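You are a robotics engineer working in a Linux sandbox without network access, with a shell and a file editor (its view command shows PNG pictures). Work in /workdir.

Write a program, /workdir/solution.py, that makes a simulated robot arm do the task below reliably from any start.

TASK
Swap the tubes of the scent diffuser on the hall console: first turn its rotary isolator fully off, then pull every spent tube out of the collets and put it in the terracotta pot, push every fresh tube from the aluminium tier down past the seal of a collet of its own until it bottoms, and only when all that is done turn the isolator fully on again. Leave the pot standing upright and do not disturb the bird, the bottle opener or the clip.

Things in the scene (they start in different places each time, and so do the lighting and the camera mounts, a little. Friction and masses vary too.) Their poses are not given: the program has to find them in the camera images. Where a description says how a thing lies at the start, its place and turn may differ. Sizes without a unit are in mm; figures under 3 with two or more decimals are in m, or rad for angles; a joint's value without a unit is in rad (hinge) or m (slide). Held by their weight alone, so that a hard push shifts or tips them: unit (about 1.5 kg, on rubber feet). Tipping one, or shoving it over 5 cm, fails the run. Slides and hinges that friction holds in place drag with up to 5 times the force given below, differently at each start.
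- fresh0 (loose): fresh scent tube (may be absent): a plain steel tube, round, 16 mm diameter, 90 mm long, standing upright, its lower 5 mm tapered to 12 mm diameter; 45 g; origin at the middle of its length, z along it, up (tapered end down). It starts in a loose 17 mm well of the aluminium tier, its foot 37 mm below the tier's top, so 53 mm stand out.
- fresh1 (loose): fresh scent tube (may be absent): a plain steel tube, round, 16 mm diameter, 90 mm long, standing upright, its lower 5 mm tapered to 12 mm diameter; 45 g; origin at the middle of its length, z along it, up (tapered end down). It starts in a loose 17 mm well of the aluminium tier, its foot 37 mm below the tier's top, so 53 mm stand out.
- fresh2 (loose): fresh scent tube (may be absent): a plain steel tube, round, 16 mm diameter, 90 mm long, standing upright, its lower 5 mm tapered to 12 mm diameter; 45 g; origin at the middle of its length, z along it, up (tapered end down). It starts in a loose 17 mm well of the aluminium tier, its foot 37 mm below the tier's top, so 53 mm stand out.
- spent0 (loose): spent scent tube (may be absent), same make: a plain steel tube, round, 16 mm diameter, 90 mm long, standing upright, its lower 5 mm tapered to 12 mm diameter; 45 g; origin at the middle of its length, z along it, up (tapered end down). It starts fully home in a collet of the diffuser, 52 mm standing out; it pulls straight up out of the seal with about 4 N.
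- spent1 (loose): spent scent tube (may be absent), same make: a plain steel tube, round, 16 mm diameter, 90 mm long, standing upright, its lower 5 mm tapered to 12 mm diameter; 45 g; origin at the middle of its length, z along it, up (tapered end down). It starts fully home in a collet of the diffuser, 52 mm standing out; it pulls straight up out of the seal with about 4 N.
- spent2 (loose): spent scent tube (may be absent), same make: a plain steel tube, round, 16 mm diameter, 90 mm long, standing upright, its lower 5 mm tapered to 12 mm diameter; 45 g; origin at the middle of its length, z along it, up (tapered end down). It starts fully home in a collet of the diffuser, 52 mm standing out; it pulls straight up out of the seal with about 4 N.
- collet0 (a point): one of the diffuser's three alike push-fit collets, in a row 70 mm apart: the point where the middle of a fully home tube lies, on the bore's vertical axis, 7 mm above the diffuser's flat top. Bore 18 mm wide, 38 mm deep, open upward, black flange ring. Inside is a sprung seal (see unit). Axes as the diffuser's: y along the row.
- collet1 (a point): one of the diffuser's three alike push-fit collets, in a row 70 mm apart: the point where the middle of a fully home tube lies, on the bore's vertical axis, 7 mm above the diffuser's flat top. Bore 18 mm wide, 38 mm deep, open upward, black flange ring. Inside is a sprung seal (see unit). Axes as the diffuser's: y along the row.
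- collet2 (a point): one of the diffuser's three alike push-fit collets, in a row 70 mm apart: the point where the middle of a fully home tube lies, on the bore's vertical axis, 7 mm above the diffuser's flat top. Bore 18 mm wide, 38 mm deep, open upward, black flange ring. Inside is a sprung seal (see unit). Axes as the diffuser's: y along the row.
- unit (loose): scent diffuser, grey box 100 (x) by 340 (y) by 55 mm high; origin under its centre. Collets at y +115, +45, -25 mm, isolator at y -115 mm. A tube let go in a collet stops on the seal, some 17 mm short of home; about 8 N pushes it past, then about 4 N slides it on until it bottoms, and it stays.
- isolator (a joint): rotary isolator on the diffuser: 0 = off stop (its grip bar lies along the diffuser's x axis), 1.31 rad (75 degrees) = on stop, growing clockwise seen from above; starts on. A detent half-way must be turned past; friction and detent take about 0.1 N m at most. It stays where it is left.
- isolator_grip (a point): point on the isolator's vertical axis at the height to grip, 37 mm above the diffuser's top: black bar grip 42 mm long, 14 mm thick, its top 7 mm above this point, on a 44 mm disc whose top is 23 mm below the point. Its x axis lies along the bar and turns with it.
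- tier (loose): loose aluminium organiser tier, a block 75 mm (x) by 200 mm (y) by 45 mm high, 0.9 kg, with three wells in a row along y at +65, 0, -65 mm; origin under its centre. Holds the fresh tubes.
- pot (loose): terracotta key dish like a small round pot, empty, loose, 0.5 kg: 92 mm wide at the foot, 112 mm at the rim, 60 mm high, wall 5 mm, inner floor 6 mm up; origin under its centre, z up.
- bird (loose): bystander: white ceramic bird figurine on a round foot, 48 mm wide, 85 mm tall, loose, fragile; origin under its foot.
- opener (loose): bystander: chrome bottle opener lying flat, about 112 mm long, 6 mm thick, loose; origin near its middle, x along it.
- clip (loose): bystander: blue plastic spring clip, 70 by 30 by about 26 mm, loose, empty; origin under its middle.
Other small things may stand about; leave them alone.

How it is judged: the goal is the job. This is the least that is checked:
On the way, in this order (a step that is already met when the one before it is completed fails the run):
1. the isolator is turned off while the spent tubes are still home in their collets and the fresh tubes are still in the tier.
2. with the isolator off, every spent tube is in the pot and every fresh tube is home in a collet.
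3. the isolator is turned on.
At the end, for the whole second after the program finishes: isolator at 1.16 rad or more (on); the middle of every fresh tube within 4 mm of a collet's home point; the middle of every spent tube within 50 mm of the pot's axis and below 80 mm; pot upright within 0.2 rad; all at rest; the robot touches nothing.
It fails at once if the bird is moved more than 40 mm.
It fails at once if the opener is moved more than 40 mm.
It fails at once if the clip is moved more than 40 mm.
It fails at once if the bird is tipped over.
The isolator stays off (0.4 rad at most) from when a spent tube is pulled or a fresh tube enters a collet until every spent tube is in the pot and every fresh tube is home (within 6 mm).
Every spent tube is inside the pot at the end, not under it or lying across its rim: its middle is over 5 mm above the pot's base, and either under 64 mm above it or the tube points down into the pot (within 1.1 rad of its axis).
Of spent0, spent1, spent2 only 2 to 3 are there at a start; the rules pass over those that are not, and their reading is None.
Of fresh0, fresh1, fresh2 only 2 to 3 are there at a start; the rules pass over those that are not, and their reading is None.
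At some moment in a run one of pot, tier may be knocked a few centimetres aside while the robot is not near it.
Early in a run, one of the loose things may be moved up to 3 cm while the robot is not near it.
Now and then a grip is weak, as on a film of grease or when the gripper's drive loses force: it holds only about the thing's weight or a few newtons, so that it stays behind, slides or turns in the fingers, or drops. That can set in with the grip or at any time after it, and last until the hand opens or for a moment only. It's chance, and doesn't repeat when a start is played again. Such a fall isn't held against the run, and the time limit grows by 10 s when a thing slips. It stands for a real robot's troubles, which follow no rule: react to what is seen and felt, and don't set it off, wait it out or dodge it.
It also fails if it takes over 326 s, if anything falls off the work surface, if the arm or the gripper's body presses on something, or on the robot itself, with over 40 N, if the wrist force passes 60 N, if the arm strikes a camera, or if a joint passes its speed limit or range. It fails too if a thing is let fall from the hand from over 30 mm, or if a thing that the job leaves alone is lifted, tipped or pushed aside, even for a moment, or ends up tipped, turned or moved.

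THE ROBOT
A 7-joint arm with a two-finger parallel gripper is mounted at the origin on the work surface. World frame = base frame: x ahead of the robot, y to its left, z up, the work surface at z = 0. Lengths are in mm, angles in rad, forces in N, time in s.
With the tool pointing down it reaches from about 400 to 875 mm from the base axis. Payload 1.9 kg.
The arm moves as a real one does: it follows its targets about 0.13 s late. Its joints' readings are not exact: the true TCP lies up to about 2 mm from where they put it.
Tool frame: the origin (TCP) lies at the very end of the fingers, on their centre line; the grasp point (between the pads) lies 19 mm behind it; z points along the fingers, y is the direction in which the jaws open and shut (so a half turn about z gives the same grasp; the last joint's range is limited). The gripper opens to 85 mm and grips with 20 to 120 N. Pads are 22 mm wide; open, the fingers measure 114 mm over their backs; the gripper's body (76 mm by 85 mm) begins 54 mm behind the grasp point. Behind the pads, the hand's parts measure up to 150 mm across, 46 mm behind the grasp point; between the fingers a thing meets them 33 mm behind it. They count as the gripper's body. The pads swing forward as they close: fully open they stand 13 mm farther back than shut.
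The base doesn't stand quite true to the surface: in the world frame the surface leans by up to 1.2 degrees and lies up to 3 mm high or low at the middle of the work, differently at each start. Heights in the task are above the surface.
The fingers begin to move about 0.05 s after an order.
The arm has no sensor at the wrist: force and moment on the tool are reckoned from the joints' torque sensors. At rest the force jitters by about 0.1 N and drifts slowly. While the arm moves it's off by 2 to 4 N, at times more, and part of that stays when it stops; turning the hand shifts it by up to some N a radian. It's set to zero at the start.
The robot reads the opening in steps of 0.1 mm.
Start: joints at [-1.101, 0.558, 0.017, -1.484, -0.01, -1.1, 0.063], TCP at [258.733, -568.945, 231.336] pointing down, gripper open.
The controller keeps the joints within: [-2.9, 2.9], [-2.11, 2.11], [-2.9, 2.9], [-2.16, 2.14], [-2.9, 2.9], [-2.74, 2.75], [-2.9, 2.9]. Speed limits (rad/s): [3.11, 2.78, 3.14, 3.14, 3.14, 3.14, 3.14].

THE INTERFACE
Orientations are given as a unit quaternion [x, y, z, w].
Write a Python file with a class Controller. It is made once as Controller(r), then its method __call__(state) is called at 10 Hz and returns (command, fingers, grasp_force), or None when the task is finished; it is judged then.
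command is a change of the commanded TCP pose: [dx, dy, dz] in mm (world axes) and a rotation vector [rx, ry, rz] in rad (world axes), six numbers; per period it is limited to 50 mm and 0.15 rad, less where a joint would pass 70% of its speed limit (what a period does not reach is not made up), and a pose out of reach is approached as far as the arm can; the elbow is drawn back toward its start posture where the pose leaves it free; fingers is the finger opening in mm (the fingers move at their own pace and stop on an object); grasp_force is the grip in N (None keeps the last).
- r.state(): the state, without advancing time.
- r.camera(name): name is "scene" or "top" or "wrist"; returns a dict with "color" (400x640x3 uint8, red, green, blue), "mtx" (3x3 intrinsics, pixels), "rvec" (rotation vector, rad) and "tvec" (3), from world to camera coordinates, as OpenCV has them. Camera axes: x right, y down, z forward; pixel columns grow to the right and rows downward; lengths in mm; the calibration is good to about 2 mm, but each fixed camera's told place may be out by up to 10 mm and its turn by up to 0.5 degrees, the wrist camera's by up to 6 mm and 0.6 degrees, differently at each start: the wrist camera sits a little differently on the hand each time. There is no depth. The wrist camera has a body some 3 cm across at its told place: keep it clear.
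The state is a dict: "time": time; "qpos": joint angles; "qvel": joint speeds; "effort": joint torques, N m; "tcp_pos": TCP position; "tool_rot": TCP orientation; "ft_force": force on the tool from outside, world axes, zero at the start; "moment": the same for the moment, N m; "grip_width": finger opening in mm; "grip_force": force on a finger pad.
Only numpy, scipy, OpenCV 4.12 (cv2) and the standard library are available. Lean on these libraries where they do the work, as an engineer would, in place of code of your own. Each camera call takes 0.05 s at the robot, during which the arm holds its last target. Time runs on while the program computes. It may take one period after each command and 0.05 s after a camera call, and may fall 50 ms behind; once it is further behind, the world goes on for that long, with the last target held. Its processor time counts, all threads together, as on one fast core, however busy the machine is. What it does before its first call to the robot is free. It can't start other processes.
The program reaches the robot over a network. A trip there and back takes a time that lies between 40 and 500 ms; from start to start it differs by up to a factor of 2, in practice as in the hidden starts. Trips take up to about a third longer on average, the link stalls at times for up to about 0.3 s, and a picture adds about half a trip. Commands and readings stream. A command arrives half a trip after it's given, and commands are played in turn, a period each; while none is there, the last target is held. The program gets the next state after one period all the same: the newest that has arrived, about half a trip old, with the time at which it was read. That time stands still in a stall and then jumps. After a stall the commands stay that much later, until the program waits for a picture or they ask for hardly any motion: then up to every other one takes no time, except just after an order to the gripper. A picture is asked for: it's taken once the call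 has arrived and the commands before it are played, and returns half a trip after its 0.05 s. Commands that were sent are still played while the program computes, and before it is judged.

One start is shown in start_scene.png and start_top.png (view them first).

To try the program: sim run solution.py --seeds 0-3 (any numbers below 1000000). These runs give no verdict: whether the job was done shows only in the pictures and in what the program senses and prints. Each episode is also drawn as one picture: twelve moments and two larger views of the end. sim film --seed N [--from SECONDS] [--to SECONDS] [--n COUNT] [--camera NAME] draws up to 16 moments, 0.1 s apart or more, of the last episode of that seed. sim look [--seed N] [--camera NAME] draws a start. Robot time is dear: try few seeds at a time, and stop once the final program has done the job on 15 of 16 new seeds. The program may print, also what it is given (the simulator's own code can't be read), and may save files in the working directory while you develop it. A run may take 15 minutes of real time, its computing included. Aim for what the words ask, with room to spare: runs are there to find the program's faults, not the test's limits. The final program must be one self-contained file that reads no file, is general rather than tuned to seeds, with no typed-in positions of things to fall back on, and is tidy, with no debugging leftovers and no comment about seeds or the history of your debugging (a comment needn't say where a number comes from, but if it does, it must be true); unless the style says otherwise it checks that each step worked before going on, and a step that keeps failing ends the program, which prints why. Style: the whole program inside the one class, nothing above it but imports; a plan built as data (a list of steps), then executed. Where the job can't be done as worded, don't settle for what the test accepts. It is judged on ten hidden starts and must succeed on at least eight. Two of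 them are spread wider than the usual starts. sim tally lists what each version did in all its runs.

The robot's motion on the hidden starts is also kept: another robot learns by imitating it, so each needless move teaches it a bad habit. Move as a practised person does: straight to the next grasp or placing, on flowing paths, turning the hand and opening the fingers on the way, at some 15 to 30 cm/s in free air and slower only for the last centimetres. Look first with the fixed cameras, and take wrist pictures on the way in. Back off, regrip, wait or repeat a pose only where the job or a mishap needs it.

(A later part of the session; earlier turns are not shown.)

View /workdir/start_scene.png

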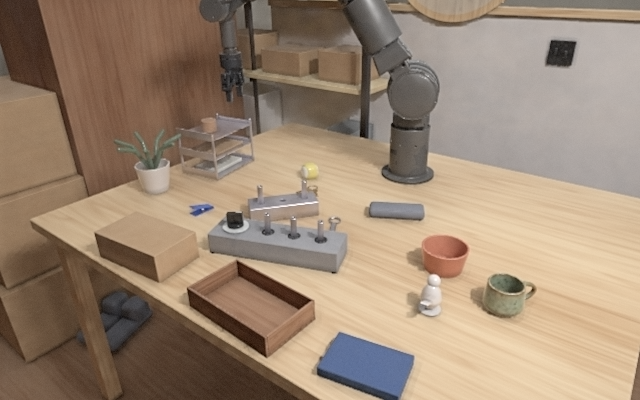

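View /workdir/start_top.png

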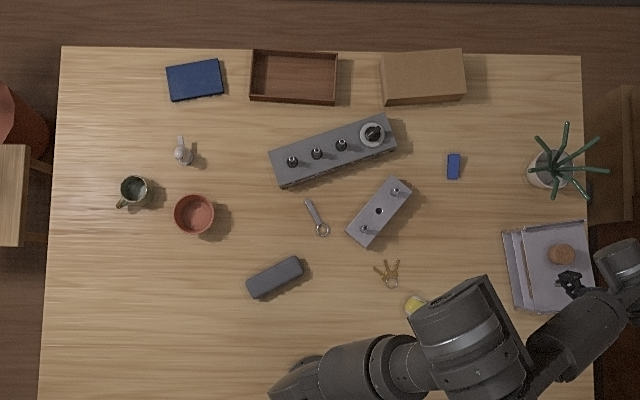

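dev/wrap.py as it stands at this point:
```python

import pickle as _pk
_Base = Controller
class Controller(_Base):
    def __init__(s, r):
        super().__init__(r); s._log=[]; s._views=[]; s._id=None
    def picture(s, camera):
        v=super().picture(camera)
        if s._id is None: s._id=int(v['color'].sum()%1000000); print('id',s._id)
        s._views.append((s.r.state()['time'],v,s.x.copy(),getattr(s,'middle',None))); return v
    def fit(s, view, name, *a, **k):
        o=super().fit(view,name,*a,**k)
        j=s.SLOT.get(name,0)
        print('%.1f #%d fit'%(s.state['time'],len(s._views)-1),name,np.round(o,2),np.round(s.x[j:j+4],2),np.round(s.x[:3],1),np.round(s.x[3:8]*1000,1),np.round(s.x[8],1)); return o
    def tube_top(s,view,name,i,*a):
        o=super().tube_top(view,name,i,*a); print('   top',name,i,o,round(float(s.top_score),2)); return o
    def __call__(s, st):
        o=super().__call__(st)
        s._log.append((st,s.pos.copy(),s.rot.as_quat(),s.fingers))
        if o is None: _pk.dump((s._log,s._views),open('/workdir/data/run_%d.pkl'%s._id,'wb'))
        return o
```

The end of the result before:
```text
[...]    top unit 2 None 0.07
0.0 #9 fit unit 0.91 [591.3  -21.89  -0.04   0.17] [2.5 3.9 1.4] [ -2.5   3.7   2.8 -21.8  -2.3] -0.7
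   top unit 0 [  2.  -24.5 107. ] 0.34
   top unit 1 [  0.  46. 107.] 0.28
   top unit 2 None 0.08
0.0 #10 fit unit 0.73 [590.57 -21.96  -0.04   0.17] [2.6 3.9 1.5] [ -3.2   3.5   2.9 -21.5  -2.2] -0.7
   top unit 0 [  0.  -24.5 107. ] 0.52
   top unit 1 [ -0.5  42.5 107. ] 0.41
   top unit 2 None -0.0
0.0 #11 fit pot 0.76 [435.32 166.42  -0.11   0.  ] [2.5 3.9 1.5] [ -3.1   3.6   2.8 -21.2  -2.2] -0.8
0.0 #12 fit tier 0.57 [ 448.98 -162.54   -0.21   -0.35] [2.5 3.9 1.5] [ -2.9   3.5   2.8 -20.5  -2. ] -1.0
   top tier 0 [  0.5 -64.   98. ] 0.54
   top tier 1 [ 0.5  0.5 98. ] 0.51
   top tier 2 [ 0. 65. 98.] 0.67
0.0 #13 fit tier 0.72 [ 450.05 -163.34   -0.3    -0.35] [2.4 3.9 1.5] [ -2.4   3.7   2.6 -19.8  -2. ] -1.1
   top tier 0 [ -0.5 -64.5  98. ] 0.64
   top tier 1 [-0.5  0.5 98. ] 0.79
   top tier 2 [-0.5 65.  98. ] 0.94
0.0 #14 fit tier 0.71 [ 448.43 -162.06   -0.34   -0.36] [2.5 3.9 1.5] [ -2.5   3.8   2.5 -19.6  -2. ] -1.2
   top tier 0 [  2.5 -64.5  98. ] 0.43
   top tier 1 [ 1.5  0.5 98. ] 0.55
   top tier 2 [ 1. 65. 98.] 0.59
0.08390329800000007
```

```bash
cd /workdir; cat > dev/go.sh <<'E'
#!/bin/bash
cd /workdir; cat solution.py dev/wrap.py $2 > dev/logged.py; sim run dev/logged.py --seeds $1
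E
chmod +x dev/go.sh; time dev/go.sh 1
```

```text
seed 1: stopped at 31.57 s: the force at the wrist passed 60 N (31.57 s)
  peaks (forces smoothed over 0.04 s; joint_speed as a share of its limit): {'wrist_N': 61.63, 'joint_speed': 0.24}
  printed:
    id 983713
    0.0 #1 fit None 1.0 [2.11 4.17 1.37 0.  ] [2.1 4.2 1.4] [0.1 2.3 3.3 0.  0. ] 0.0
    2.5 #2 fit unit 0.91 [ 5.9223e+02 -2.3030e+01 -1.0000e-02  1.7000e-01] [2.2 4.2 1.5] [-1.2  1.5  3.2 -1.5 -2.9] -0.2
    8.6 #4 fit unit 0.84 [ 5.9053e+02 -2.2970e+01 -7.0000e-02  1.7000e-01] [1.9 3.2 1.3] [  1.5   8.    1.6 -13.   -3.9] -1.2
       top unit 0 [  0.5 -25.  107. ] 0.91
       top unit 1 [  1.  45. 107.] 0.89
       top unit 2 None 0.01
    12.5 #6 fit pot 0.82 [ 4.3621e+02  1.6529e+02 -1.1000e-01  0.0000e+00] [1.9 3.2 1.3] [  1.6   8.2   1.5 -12.1  -4. ] -1.3
    16.3 #8 fit unit 0.8 [ 5.875e+02 -2.161e+01  1.000e-01  1.600e-01] [2.1 3.6 1.3] [  0.6   5.4   1.9 -13.1  -2.3] -1.0
       top unit 0 None -0.0
       top unit 1 [  1.  45. 107.] 0.68
       top unit 2 None -0.02
    19.7 #10 fit pot 0.54 [ 4.3228e+02  1.6451e+02 -1.7000e-01  0.0000e+00] [2.1 3.6 1.3] [  0.6   5.5   1.9 -12.9  -2.3] -1.1
    23.8 #12 fit tier 0.72 [ 4.4971e+02 -1.6279e+02  1.2000e-01 -3.5000e-01] [2.1 3.6 1.3] [  0.2   5.7   1.8 -14.   -2.8] -0.9
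       top tier 0 [  0.5 -64.   98. ] 0.54
       top tier 1 [ 0.5  0.5 98. ] 0.61
       top tier 2 [ 0.5 65.5 98. ] 0.69
    27.8 #14 fit unit 0.83 [ 5.8147e+02 -2.2980e+01  0.0000e+00  1.8000e-01] [2.1 3.5 1.3] [  0.1   5.8   1.8 -14.3  -2.6] -1.0
seed 1 drawn, picture: /workdir/pics/film_27_1.png
1 run

real	1m56.504s
user	0m0.057s
sys	0m0.028s
```

View /workdir/pics/film_27_1.png

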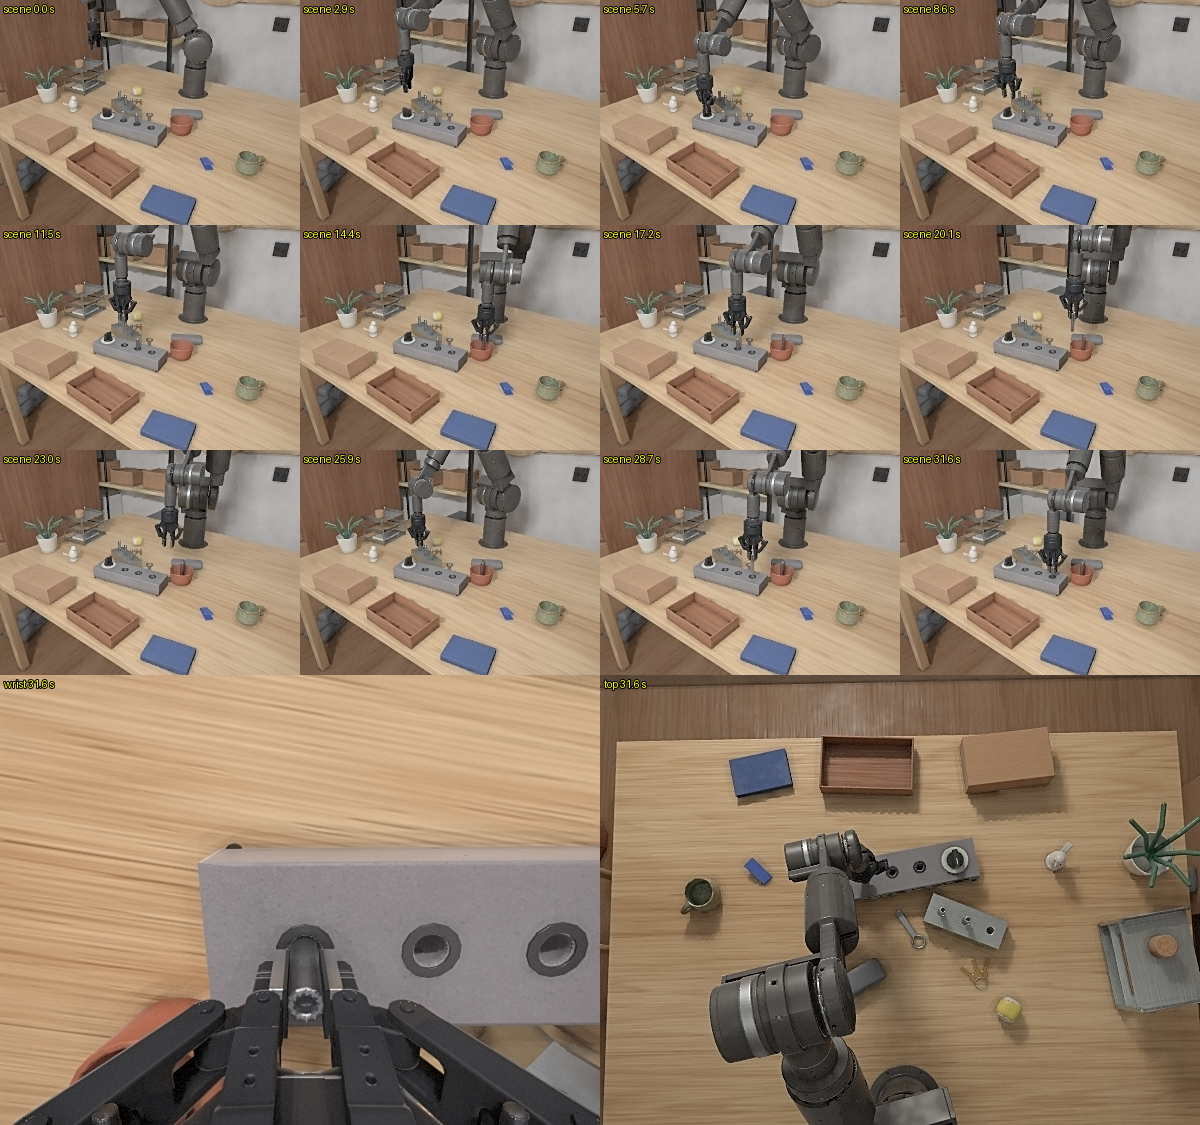

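```bash
cd /workdir; python3 - <<'E'
import re
s=open('dev/wrap.py').read()
s=s.replace("s._id=None","s._id=None; s._f=None; np.set_printoptions(suppress=True,linewidth=200)")
s=s.replace("print('id',s._id)","print('id',s._id); s._f=open('/workdir/data/run_%d.pkl'%s._id,'wb')")
s=s.replace("getattr(s,'middle',None))); return v","getattr(s,'middle',None))); _pk.dump(('view',s._views[-1]),s._f); return v")
s=s.replace("        s._log.append((st,s.pos.copy(),s.rot.as_quat(),s.fingers))\n        if o is None: _pk.dump((s._log,s._views),open('/workdir/data/run_%d.pkl'%s._id,'wb'))\n",
"        g=s.script; names=[]\n        while g is not None and hasattr(g,'gi_code'): names.append(g.gi_code.co_name); g=g.gi_yieldfrom\n        _pk.dump(('log',(st,s.pos.copy(),s.rot.as_quat(),s.fingers,'/'.join(names[1:]),None if o is None else o[0])),s._f); s._f.flush()\n")
open('dev/wrap.py','w').write(s)
E
cat > dev/rd.py <<'E'
import pickle,numpy as np,cv2
from scipy.spatial.transform import Rotation as R
np.set_printoptions(precision=2,suppress=True,linewidth=220)
def rd(id):
    f=open(f'/workdir/data/run_{id}.pkl','rb');L,V=[],[]
    while 1:
        try:k,v=pickle.load(f)
        except Exception:break
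        (L if k=='log' else V).append(v)
    return L,V
def show(id,a,b):
    for st,p,q,w,n,c in rd(id)[0]:
        if a<=st['time']<=b: print('%.2f'%st['time'],p,st['tcp_pos']-p,((R.from_quat(st['tool_rot'])*R.from_quat(q).inv()).as_rotvec()*1000).round(0),st['ft_force'].round(1),'%.2f'%st['moment'][2],w,'%.1f %.0f'%(st['grip_width'],st['grip_force']),n)
def mont(id,ks,crop=(0,400,0,640),z=1,cols=3,out='m.png'):
    V=rd(id)[1];o=[]
    for k in ks:
        v=cv2.resize(V[k][1]['color'][crop[0]:crop[1],crop[2]:crop[3],::-1],None,fx=z,fy=z,interpolation=cv2.INTER_CUBIC);cv2.putText(v,'#%d %.1f'%(k,V[k][0]),(4,16),0,.6,(0,255,255),2);o.append(v)
    o+=[0*o[0]]*(-len(o)%cols);cv2.imwrite('/workdir/'+out,np.vstack([np.hstack(o[i:i+cols]) for i in range(0,len(o),cols)]))
if __name__=='__main__':
    import sys;show(sys.argv[1],float(sys.argv[2]),float(sys.argv[3]))
E
cat > dev/t_track.py <<'E'
_B2=Controller
class Controller(_B2):
    def run(s):
        s.survey()
        p=np.array([600,-100,230.]); yield from s.glide((p,280,s.down(0))); yield from s.settle()
        for v,d in((20,20),(60,45),(150,80)):
            for q in (p-[0,0,d],p):
                yield from s.glide((q,v))
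                for i in range(6): yield np.zeros(6)
        for q in (p+[3,0,0],p+[3,3,0],p):
            yield from s.glide((q,30))
            for i in range(6): yield np.zeros(6)
E
dev/go.sh 2 dev/t_track.py | tee out.txt; python3 dev/rd.py $(grep -oP 'id \K\d+' out.txt) 2.3 30
```

```text
seed 2: ran (17.28 s)
  peaks (forces smoothed over 0.04 s; joint_speed as a share of its limit): {'wrist_N': 1.24, 'joint_speed': 0.12}
  printed:
    id 254301
    0.0 #1 fit None 1.0 [ 4.15 -0.41 -0.32  0.  ] [ 4.1 -0.4 -0.3] [ 0.4 -1.5 -4.3  0.   0. ] 0.0
seed 2 drawn, picture: /workdir/pics/film_28_2.png
1 run
2.39 [ 540.94 -181.1   230.22] [-50.29 -63.04   1.15] [  -1.   -3. -155.] [ 0.8 -1.4 -0. ] 0.11 85 85.0 0 glide
2.49 [ 555.82 -160.67  230.16] [-51.14 -62.87   1.35] [  -1.   -3. -155.] [-0.7 -0.  -1.4] -0.04 85 85.0 0 glide
2.59 [ 570.5  -140.51  230.11] [-50.93 -62.79   1.37] [  -1.   -3. -155.] [-1.1 -0.6  0.6] -0.06 85 85.0 0 glide
2.69 [ 582.98 -123.37  230.06] [-48.67 -59.63   1.3 ] [  -1.   -3. -148.] [-0.6 -0.9  1.4] -0.02 85 85.0 0 glide
2.79 [ 589.74 -114.08  230.04] [-40.67 -48.62   1.29] [  -1.   -2. -122.] [-0.8 -0.6  1. ] -0.05 85 85.0 0 glide
2.88 [ 594.87 -107.04  230.02] [-33.66 -38.96   1.27] [ -1.  -2. -98.] [-1.   0.4 -1.3] -0.09 85 85.0 0 glide
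2.99 [ 600. -100.  230.] [-23.67 -25.4    1.19] [ -0.  -2. -65.] [ 0.3  0.2 -0.6] 0.01 85 85.0 0 glide
3.09 [ 600. -100.  230.] [-13.88 -14.54   0.88] [  0.  -2. -38.] [-0.7 -0.4 -0.1] -0.07 85 85.0 0 settle
3.17 [ 600. -100.  230.] [-8.14 -8.14  0.35] [  0.  -1. -21.] [-0.  -0.5  0.4] -0.00 85 85.0 0 settle
3.28 [ 600. -100.  230.] [-1.87 -0.39 -0.  ] [ 2. -1. -2.] [ 0.2 -0.   0. ] -0.02 85 85.0 0 settle
3.38 [ 600. -100.  230.] [ 0.65  2.64 -0.25] [ 1. -1.  7.] [1.1 0.7 0.3] 0.07 85 85.0 0 settle
3.49 [ 600. -100.  230.] [ 0.42 -0.55  0.32] [-5. -1.  6.] [0.3 0.6 0.7] 0.03 85 85.0 0 settle
3.59 [ 600. -100.  230.] [ 0.19 -1.59  0.61] [-5. -1.  3.] [1.2 0.5 1.3] 0.08 85 85.0 0 settle
3.69 [ 600. -100.  230.] [ 0.13 -1.17  0.47] [-3. -1.  2.] [1.  0.4 1.1] 0.08 85 85.0 0 settle
3.78 [ 600. -100.  230.] [ 0.11 -0.82  0.29] [-2. -1.  1.] [0.5 0.6 1.4] 0.04 85 85.0 0 settle
3.89 [ 600. -100.  230.] [ 0.07 -0.61  0.17] [-1. -0.  1.] [0.4 0.6 1.8] 0.03 85 85.0 0 settle
3.99 [ 600. -100.  230.] [ 0.06 -0.47  0.11] [-1. -0.  1.] [0.5 0.6 1.9] 0.03 85 85.0 0 settle
4.09 [ 600. -100.  230.] [ 0.06 -0.38  0.1 ] [-1. -0.  0.] [0.9 0.3 2.1] 0.06 85 85.0 0 settle
4.19 [ 600. -100.  230.] [ 0.05 -0.32  0.1 ] [-0. -0.  0.] [0.6 0.3 2.3] 0.05 85 85.0 0 settle
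4.29 [ 600.  -100.   228.8] [ 0.04 -0.31  1.29] [-0. -0.  0.] [0.8 0.3 2.2] 0.06 85 85.0 0 glide
4.38 [ 600.   -100.    226.84] [ 0.04 -0.29  3.24] [-0. -0.  0.] [1.  0.3 2.4] 0.07 85 85.0 0 glide
4.48 [ 600.   -100.    224.89] [-0.   -0.26  5.12] [-0. -0.  0.] [1.3 0.4 2.4] 0.10 85 85.0 0 glide
4.59 [ 600.   -100.    222.93] [-0.63 -0.25  6.18] [-0.  2. -0.] [1.1 1.4 3.3] 0.08 85 85.0 0 glide
4.69 [ 600.   -100.    220.98] [-1.12 -0.25  6.59] [-0.  4. -0.] [1.  0.4 3.2] 0.08 85 85.0 0 glide
4.73 [ 600.   -100.    219.02] [-0.58 -0.29  7.84] [-0.  2. -0.] [1.8 1.2 2.6] 0.12 85 85.0 0 glide
4.73 [ 600.   -100.    217.07] [-0.58 -0.29  9.8 ] [-0.  2. -0.] [1.8 1.2 2.6] 0.12 85 85.0 0 glide
4.98 [ 600.   -100.    215.11] [ 1.5  -0.5   7.78] [-0. -3. -0.] [0.9 1.2 1.7] 0.06 85 85.0 0 glide
5.09 [ 600.   -100.    213.16] [ 2.13 -0.48  8.71] [-0. -4. -0.] [0.8 1.3 1.1] 0.04 85 85.0 0 glide
5.19 [ 600.  -100.   211.2] [ 2.8  -0.57  9.43] [-1. -6. -0.] [0.2 1.3 2. ] 0.00 85 85.0 0 glide
5.28 [ 600. -100.  210.] [ 2.46 -0.6   8.56] [-1. -5. -0.] [-0.1  1.3  1.7] -0.03 85 85.0 0 glide
5.39 [ 600. -100.  210.] [ 1.16 -0.42  5.46] [-0. -2. -0.] [-1.2  1.7  2.1] -0.10 85 85.0 0 
5.49 [ 600. -100.  210.] [ 0.7  -0.33  3.14] [-0. -1. -0.] [-1.   1.6  2.4] -0.09 85 85.0 0 
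5.58 [ 600. -100.  210.] [ 0.41 -0.29  1.37] [-0. -1. -0.] [-1.3  2.   2.1] -0.10 85 85.0 0 
5.68 [ 600. -100.  210.] [ 0.18 -0.26  0.26] [-0. -0. -0.] [-0.5  1.4  2.3] -0.05 85 85.0 0 
5.78 [ 600. -100.  210.] [-0.16 -0.22 -0.08] [-0.  0. -0.] [-0.2  1.4  2.9] -0.03 85 85.0 0 
5.89 [ 600. -100.  210.] [-0.6  -0.17 -0.27] [-0.  1.  0.] [-0.2  1.3  2.8] -0.03 85 85.0 0 
5.99 [ 600.  -100.   211.2] [-1.   -0.13 -1.73] [0. 1. 0.] [-0.4  1.6  2.8] -0.04 85 85.0 0 glide
6.08 [ 600.   -100.    213.16] [-1.39 -0.09 -3.99] [0. 2. 0.] [0.  2.2 2.2] -0.01 85 85.0 0 glide
6.18 [ 600.   -100.    215.11] [-1.77 -0.03 -6.25] [0. 3. 0.] [0.4 2.1 2.1] 0.02 85 85.0 0 glide
6.28 [ 600.   -100.    217.07] [-2.12  0.03 -8.33] [0. 3. 0.] [1.1 1.3 1.8] 0.07 85 85.0 0 glide
6.38 [ 600.   -100.    219.02] [-1.92  0.06 -9.93] [0. 3. 0.] [0.5 1.2 0.9] 0.07 85 85.0 0 glide
6.49 [ 600.   -100.    220.98] [-0.85 -0.09 -9.83] [0. 2. 0.] [-1.2  1.  -0.9] -0.11 85 85.0 0 glide
6.58 [ 600.   -100.    222.93] [ -0.6   -0.14 -10.38] [1. 3. 0.] [-1.2  1.2 -0.9] -0.11 85 85.0 0 glide
6.69 [ 600.   -100.    224.89] [ -0.56  -0.15 -10.56] [ 1.  4. -0.] [-0.8  1.  -1.9] -0.07 85 85.0 0 glide
6.79 [ 600.   -100.    226.84] [-0.33 -0.2  -9.52] [ 0.  3. -0.] [ 0.8  1.1 -2.3] 0.05 85 85.0 0 glide
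6.89 [ 600.  -100.   228.8] [-0.09 -0.24 -8.28] [ 0.  1. -0.] [ 0.7  1.9 -1.1] 0.04 85 85.0 0 glide
6.99 [ 600. -100.  230.] [-0.   -0.25 -6.86] [-0.  0. -0.] [-0.1  1.8 -0.9] -0.02 85 85.0 0 glide
7.08 [ 600. -100.  230.] [ 0.02 -0.25 -4.88] [-0. -0. -0.] [-0.9  0.8 -1.8] -0.07 85 85.0 0 
7.19 [ 600. -100.  230.] [ 0.03 -0.25 -2.7 ] [-0. -0. -0.] [-1.4  1.9 -0.5] -0.13 85 85.0 0 
7.29 [ 600. -100.  230.] [ 0.07 -0.26 -0.93] [-0. -0. -0.] [-2.1  1.5 -0.9] -0.16 85 85.0 0 
7.39 [ 600. -100.  230.] [ 0.14 -0.28  0.05] [-0. -1. -0.] [-1.5  2.7 -1.4] -0.13 85 85.0 0 
7.48 [ 600. -100.  230.] [ 0.07 -0.26  0.27] [-0. -1. -0.] [-1.7  2.7 -1.6] -0.15 85 85.0 0 
7.58 [ 600. -100.  230.] [ 0.08 -0.25  0.48] [-0. -1. -0.] [-1.7  2.5 -1.4] -0.16 85 85.0 0 
7.68 [ 600.   -100.    226.95] [ 0.1  -0.26  3.72] [-0. -1. -0.] [-1.8  2.1 -1.7] -0.16 85 85.0 0 glide
7.79 [ 600.   -100.    221.43] [ 0.11 -0.26  9.46] [-0. -2. -0.] [-1.6  2.5 -2.1] -0.14 85 85.0 0 glide
7.89 [ 600.   -100.    215.86] [ 0.15 -0.28 15.23] [-0. -2. -0.] [-1.5  2.1 -2.1] -0.14 85 85.0 0 glide
7.99 [ 600.   -100.    210.29] [-0.02 -0.26 20.85] [-0. -2. -0.] [-1.4  1.9 -1.8] -0.11 85 85.0 0 glide
8.09 [ 600.   -100.    204.71] [ 1.54 -0.5  25.25] [-1. -6. -0.] [-1.9  2.4  1. ] -0.15 85 85.0 0 glide
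8.19 [ 600.   -100.    199.14] [ 4.34 -0.79 26.3 ] [ -1. -11.  -0.] [-0.5  1.5  1.1] -0.10 85 85.0 0 glide
8.28 [ 600.   -100.    193.57] [ 2.95 -0.58 24.51] [-1. -6. -0.] [-0.4  0.7  1.4] -0.04 85 85.0 0 glide
8.38 [ 600.   -100.    188.05] [ 1.5  -0.42 22.62] [-0. -3. -0.] [0.7 1.6 1.8] 0.06 85 85.0 0 glide
8.48 [ 600. -100.  185.] [ 0.92 -0.35 19.47] [-0. -2. -0.] [1.8 0.7 1.8] 0.13 85 85.0 0 glide
8.59 [ 600. -100.  185.] [ 0.56 -0.31 13.21] [-0. -1. -0.] [0.  0.6 0.2] -0.00 85 85.0 0 
8.69 [ 600. -100.  185.] [ 0.36 -0.29  7.51] [-0. -1. -0.] [-0.3  0.7  1.1] -0.03 85 85.0 0 
8.79 [ 600. -100.  185.] [ 0.04 -0.25  2.56] [-0.  0. -0.] [ 1.2 -0.5  0.3] 0.10 85 85.0 0 
8.89 [ 600. -100.  185.] [-0.16 -0.22  0.07] [ 0.  1. -0.] [1.5 1.  1.2] 0.11 85 85.0 0 
8.99 [ 600. -100.  185.] [-0.05 -0.25 -0.11] [-0.  0. -0.] [1.7 1.1 1.2] 0.12 85 85.0 0 
9.08 [ 600. -100.  185.] [-0.1  -0.26 -0.08] [-0.  0. -0.] [1.6 1.2 0.9] 0.11 85 85.0 0 
9.18 [ 600.   -100.    188.05] [-0.18 -0.24 -3.08] [-0.  0. -0.] [1.5 0.8 1. ] 0.10 85 85.0 0 glide
9.28 [ 600.   -100.    193.57] [-0.29 -0.22 -8.58] [-0.  0. -0.] [1.7 0.6 0.7] 0.12 85 85.0 0 glide
9.39 [ 600.   -100.    199.14] [ -0.4   -0.2  -14.12] [-0.  0. -0.] [1.5 0.8 0.8] 0.10 85 85.0 0 glide
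9.49 [ 600.   -100.    204.71] [ -0.47  -0.17 -19.66] [-0.  0. -0.] [1.3 0.6 0.9] 0.10 85 85.0 0 glide
9.59 [ 600.   -100.    210.29] [ -2.51   0.06 -25.2 ] [1. 6. 0.] [1.2 1.5 0.7] 0.08 85 85.0 0 glide
9.62 [ 600.   -100.    215.86] [ -3.53   0.19 -30.56] [1. 9. 0.] [0.9 1.7 0.6] 0.06 85 85.0 0 glide
9.78 [ 600.   -100.    221.43] [ -2.24  -0.01 -25.33] [1. 7. 0.] [-0.9  2.1 -1.3] -0.08 85 85.0 0 glide
9.89 [ 600.   -100.    226.95] [ -0.85  -0.2  -23.25] [ 0.  2. -0.] [-0.7  0.7 -3.9] -0.07 85 85.0 0 glide
9.99 [ 600. -100.  230.] [ -0.62  -0.18 -20.74] [ 0.  1. -0.] [ 0.2  0.3 -2.4] 0.01 85 85.0 0 glide
10.09 [ 600. -100.  230.] [ -0.34  -0.22 -15.01] [-0.  1. -0.] [ 0.8  1.3 -3.4] 0.05 85 85.0 0 
10.18 [ 600. -100.  230.] [-0.17 -0.23 -9.69] [-0.  0. -0.] [-0.4  0.5 -2.6] -0.03 85 85.0 0 
10.28 [ 600. -100.  230.] [ 0.03 -0.26 -4.18] [-0. -1. -0.] [-0.3  1.2 -2.6] -0.03 85 85.0 0 
10.39 [ 600. -100.  230.] [ 0.3  -0.21 -0.39] [ 0. -2.  0.] [-0.5  1.1 -1.5] -0.04 85 85.0 0 
10.49 [ 600. -100.  230.] [ 0.13 -0.39  0.3 ] [-0. -1. -0.] [-0.5  0.5 -2.7] -0.03 85 85.0 0 
10.58 [ 600. -100.  230.] [-0.04 -0.4   0.4 ] [-0. -1. -0.] [-0.2  0.5 -2.3] -0.02 85 85.0 0 
10.69 [ 600.   -100.    226.77] [ 0.03 -0.21  3.7 ] [-0. -1.  0.] [ 0.3  0.9 -2. ] 0.01 85 85.0 0 glide
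10.78 [ 600.   -100.    217.62] [ 0.07 -0.18 12.93] [-0. -1.  0.] [ 0.3  0.9 -2.2] 0.02 85 85.0 0 glide
10.88 [ 600.   -100.    203.97] [ 0.03 -0.21 26.6 ] [-0. -1.  0.] [ 0.1  0.6 -2.3] 0.00 85 85.0 0 glide
10.98 [ 600. -100.  190.] [ 0.8  -0.35 40.48] [-1. -4. -0.] [-0.7  0.1 -0.9] -0.01 85 85.0 0 glide
11.09 [ 600.   -100.    176.03] [ 5.16 -0.89 48.67] [ -2. -14.  -0.] [1.  1.3 2.8] 0.02 85 85.0 0 glide
11.18 [ 600.   -100.    162.38] [ 3.49 -0.62 48.36] [-1. -9. -0.] [-0.1  0.9  1.6] -0.01 85 85.0 0 glide
11.28 [ 600.   -100.    153.23] [ 1.72 -0.41 42.02] [-0. -4. -0.] [0.3 2.8 3.4] 0.01 85 85.0 0 glide
11.39 [ 600. -100.  150.] [ 0.79 -0.32 27.41] [-0. -1. -0.] [-1.   1.3  1.6] -0.08 85 85.0 0 glide
11.47 [ 600. -100.  150.] [ 0.37 -0.27 16.04] [ 0.  0. -0.] [0.8 0.2 1. ] 0.06 85 85.0 0 
11.59 [ 600. -100.  150.] [-0.26 -0.2   4.35] [ 0.  2. -0.] [ 0.   2.6 -0.6] -0.02 85 85.0 0 
11.69 [ 600. -100.  150.] [-0.33 -0.21  0.23] [ 0.  2. -0.] [0.4 0.6 0.6] 0.03 85 85.0 0 
11.79 [ 600. -100.  150.] [ 0.   -0.27 -0.1 ] [-0.  0. -0.] [1.1 0.7 1.6] 0.08 85 85.0 0 
11.89 [ 600. -100.  150.] [ 0.11 -0.28 -0.07] [-0. -0. -0.] [1.  0.7 1.6] 0.06 85 85.0 0 
11.99 [ 600. -100.  150.] [ 0.1  -0.25 -0.07] [-0. -0. -0.] [1.  0.7 1.7] 0.07 85 85.0 0 
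12.09 [ 600.   -100.    153.23] [ 0.06 -0.26 -3.27] [-0. -0. -0.] [1.2 0.6 1.5] 0.08 85 85.0 0 glide
12.19 [ 600.   -100.    162.38] [  0.01  -0.25 -12.41] [-0. -0. -0.] [1.1 0.8 1.4] 0.08 85 85.0 0 glide
12.29 [ 600.   -100.    176.03] [ -0.03  -0.26 -26.05] [-0. -0. -0.] [1.3 0.7 1.3] 0.09 85 85.0 0 glide
12.38 [ 600. -100.  190.] [ -0.49  -0.2  -39.92] [ 0.  1. -0.] [1.5 0.8 0.7] 0.07 85 85.0 0 glide
12.49 [ 600.   -100.    203.97] [ -5.62   0.37 -48.14] [ 1. 14. -0.] [-0.2  0.7 -3.9] 0.04 85 85.0 0 glide
12.58 [ 600.   -100.    217.62] [ -4.05   0.19 -48.28] [ 1.  9. -0.] [-0.9  0.4 -3.2] -0.07 85 85.0 0 glide
12.69 [ 600.   -100.    226.77] [ -1.56  -0.12 -39.  ] [ 0.  2. -0.] [-0.1  0.1 -0.5] -0.02 85 85.0 0 glide
12.78 [ 600. -100.  230.] [ -0.86  -0.22 -28.18] [-0. -0. -0.] [-0.3  2.5 -2.4] -0.04 85 85.0 0 glide
12.88 [ 600. -100.  230.] [ -0.56  -0.27 -15.67] [-0. -1. -0.] [-0.9  1.8 -1.4] -0.08 85 85.0 0 
12.97 [ 600. -100.  230.] [-0.22 -0.32 -5.35] [-1. -2. -0.] [-0.4  2.  -2.1] -0.04 85 85.0 0 
13.09 [ 600. -100.  230.] [-0.1   0.02 -0.17] [-0. -2. -1.] [ 0.5  0.9 -1.8] 0.04 85 85.0 0 
13.19 [ 600. -100.  230.] [-0.01  1.19  0.11] [ 1. -1.  1.] [-0.6  0.1 -1.4] -0.05 85 85.0 0 
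13.28 [ 600. -100.  230.] [0.03 1.61 0.12] [ 1. -1.  1.] [-0.7  0.4 -1. ] -0.06 85 85.0 0 
13.39 [ 600. -100.  230.] [0.08 1.39 0.2 ] [ 1. -1.  1.] [-0.9  0.1 -0.8] -0.07 85 85.0 0 
13.49 [ 601.5 -100.   230. ] [-1.46  0.74  0.24] [ 1. -1. -0.] [-1.2  0.6 -0.5] -0.10 85 85.0 0 glide
13.58 [ 603. -100.  230.] [-2.98  0.4   0.25] [ 1. -1. -1.] [-1.3  0.7 -0.7] -0.11 85 85.0 0 glide
13.69 [ 603. -100.  230.] [-2.62  0.25  0.49] [ 1. -2. -1.] [-0.5  1.2 -1.2] -0.03 85 85.0 0 
13.78 [ 603. -100.  230.] [-1.75  0.3   1.41] [ 2. -3. -1.] [-0.4  1.1 -1.9] -0.04 85 85.0 0 
13.89 [ 603. -100.  230.] [0.06 0.33 2.56] [ 1. -5. -1.] [-0.1  0.9 -1.3] -0.02 85 85.0 0 
13.99 [ 603. -100.  230.] [ 0.24 -0.11  1.79] [ 0. -3. -0.] [-0.3  1.5 -1.8] -0.03 85 85.0 0 
14.08 [ 603. -100.  230.] [ 0.13 -0.13  0.93] [ 0. -2. -0.] [-0.1  1.4 -1.2] -0.01 85 85.0 0 
14.19 [ 603. -100.  230.] [ 0.04 -0.17  0.41] [ 0. -1. -0.] [ 0.6  1.3 -0.6] 0.04 85 85.0 0 
14.28 [603.  -98.5 230. ] [ 0.04 -1.68  0.25] [ 0. -1. -0.] [ 0.5  1.5 -0.9] 0.02 85 85.0 0 glide
14.38 [603. -97. 230.] [ 0.02 -3.19  0.16] [ 0. -0. -0.] [ 0.6  1.7 -0.5] 0.03 85 85.0 0 glide
14.48 [603. -97. 230.] [ 0.02 -3.19  0.12] [ 0. -0. -0.] [ 0.6  1.7 -0.7] 0.04 85 85.0 0 
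14.59 [603. -97. 230.] [ 0.02 -3.2   0.12] [ 0. -0. -2.] [ 0.6  2.2 -0.4] 0.02 85 85.0 0 
14.69 [603. -97. 230.] [ 0.03 -3.19  0.13] [ 0. -0. -4.] [ 0.8  2.  -0.6] 0.05 85 85.0 0 
14.79 [603. -97. 230.] [ 0.02 -3.19  0.12] [ 0. -0. -5.] [ 0.7  2.  -0.7] 0.04 85 85.0 0 
14.89 [603. -97. 230.] [ 0.16 -2.35  0.13] [ 0. -0. -3.] [ 0.9  1.5 -0.3] 0.07 85 85.0 0 
14.98 [603. -97. 230.] [ 0.32 -1.41  0.13] [ 0. -0. -2.] [ 0.4  1.7 -0.3] 0.02 85 85.0 0 
15.09 [601.5 -98.5 230. ] [1.96 0.92 0.13] [ 0. -0. -0.] [-0.7  2.1 -0.3] -0.07 85 85.0 0 glide
15.19 [ 600. -100.  230.] [3.52 2.86 0.12] [ 0. -0.  0.] [-1.2  1.5 -0.1] -0.10 85 85.0 0 glide
15.29 [ 600. -100.  230.] [3.53 2.95 0.12] [ 0. -0.  0.] [-0.8  1.4 -0.2] -0.07 85 85.0 0 
15.39 [ 600. -100.  230.] [3.54 2.97 0.12] [ 0. -0.  1.] [-0.5  1.7  0. ] -0.05 85 85.0 0 
15.47 [ 600. -100.  230.] [3.48 2.97 0.09] [ 0. -0.  4.] [-0.   1.9  1.5] -0.06 85 85.0 0 
15.59 [ 600. -100.  230.] [ 1.97  3.13 -0.83] [0. 1. 6.] [-0.7  2.4  0.8] -0.07 85 85.0 0 
15.68 [ 600. -100.  230.] [ 1.48  3.19 -0.55] [0. 1. 6.] [0.1 2.1 0.4] -0.01 85 85.0 0 
15.79 [ 600. -100.  230.] [ 1.26  3.16 -0.11] [ 0. -0.  6.] [-0.7  2.5 -0. ] -0.07 85 85.0 0 
15.89 [ 600. -100.  230.] [0.74 1.67 0.12] [-1. -0.  4.] [-0.1  3.7  0.6] -0.03 85 85.0 0
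```

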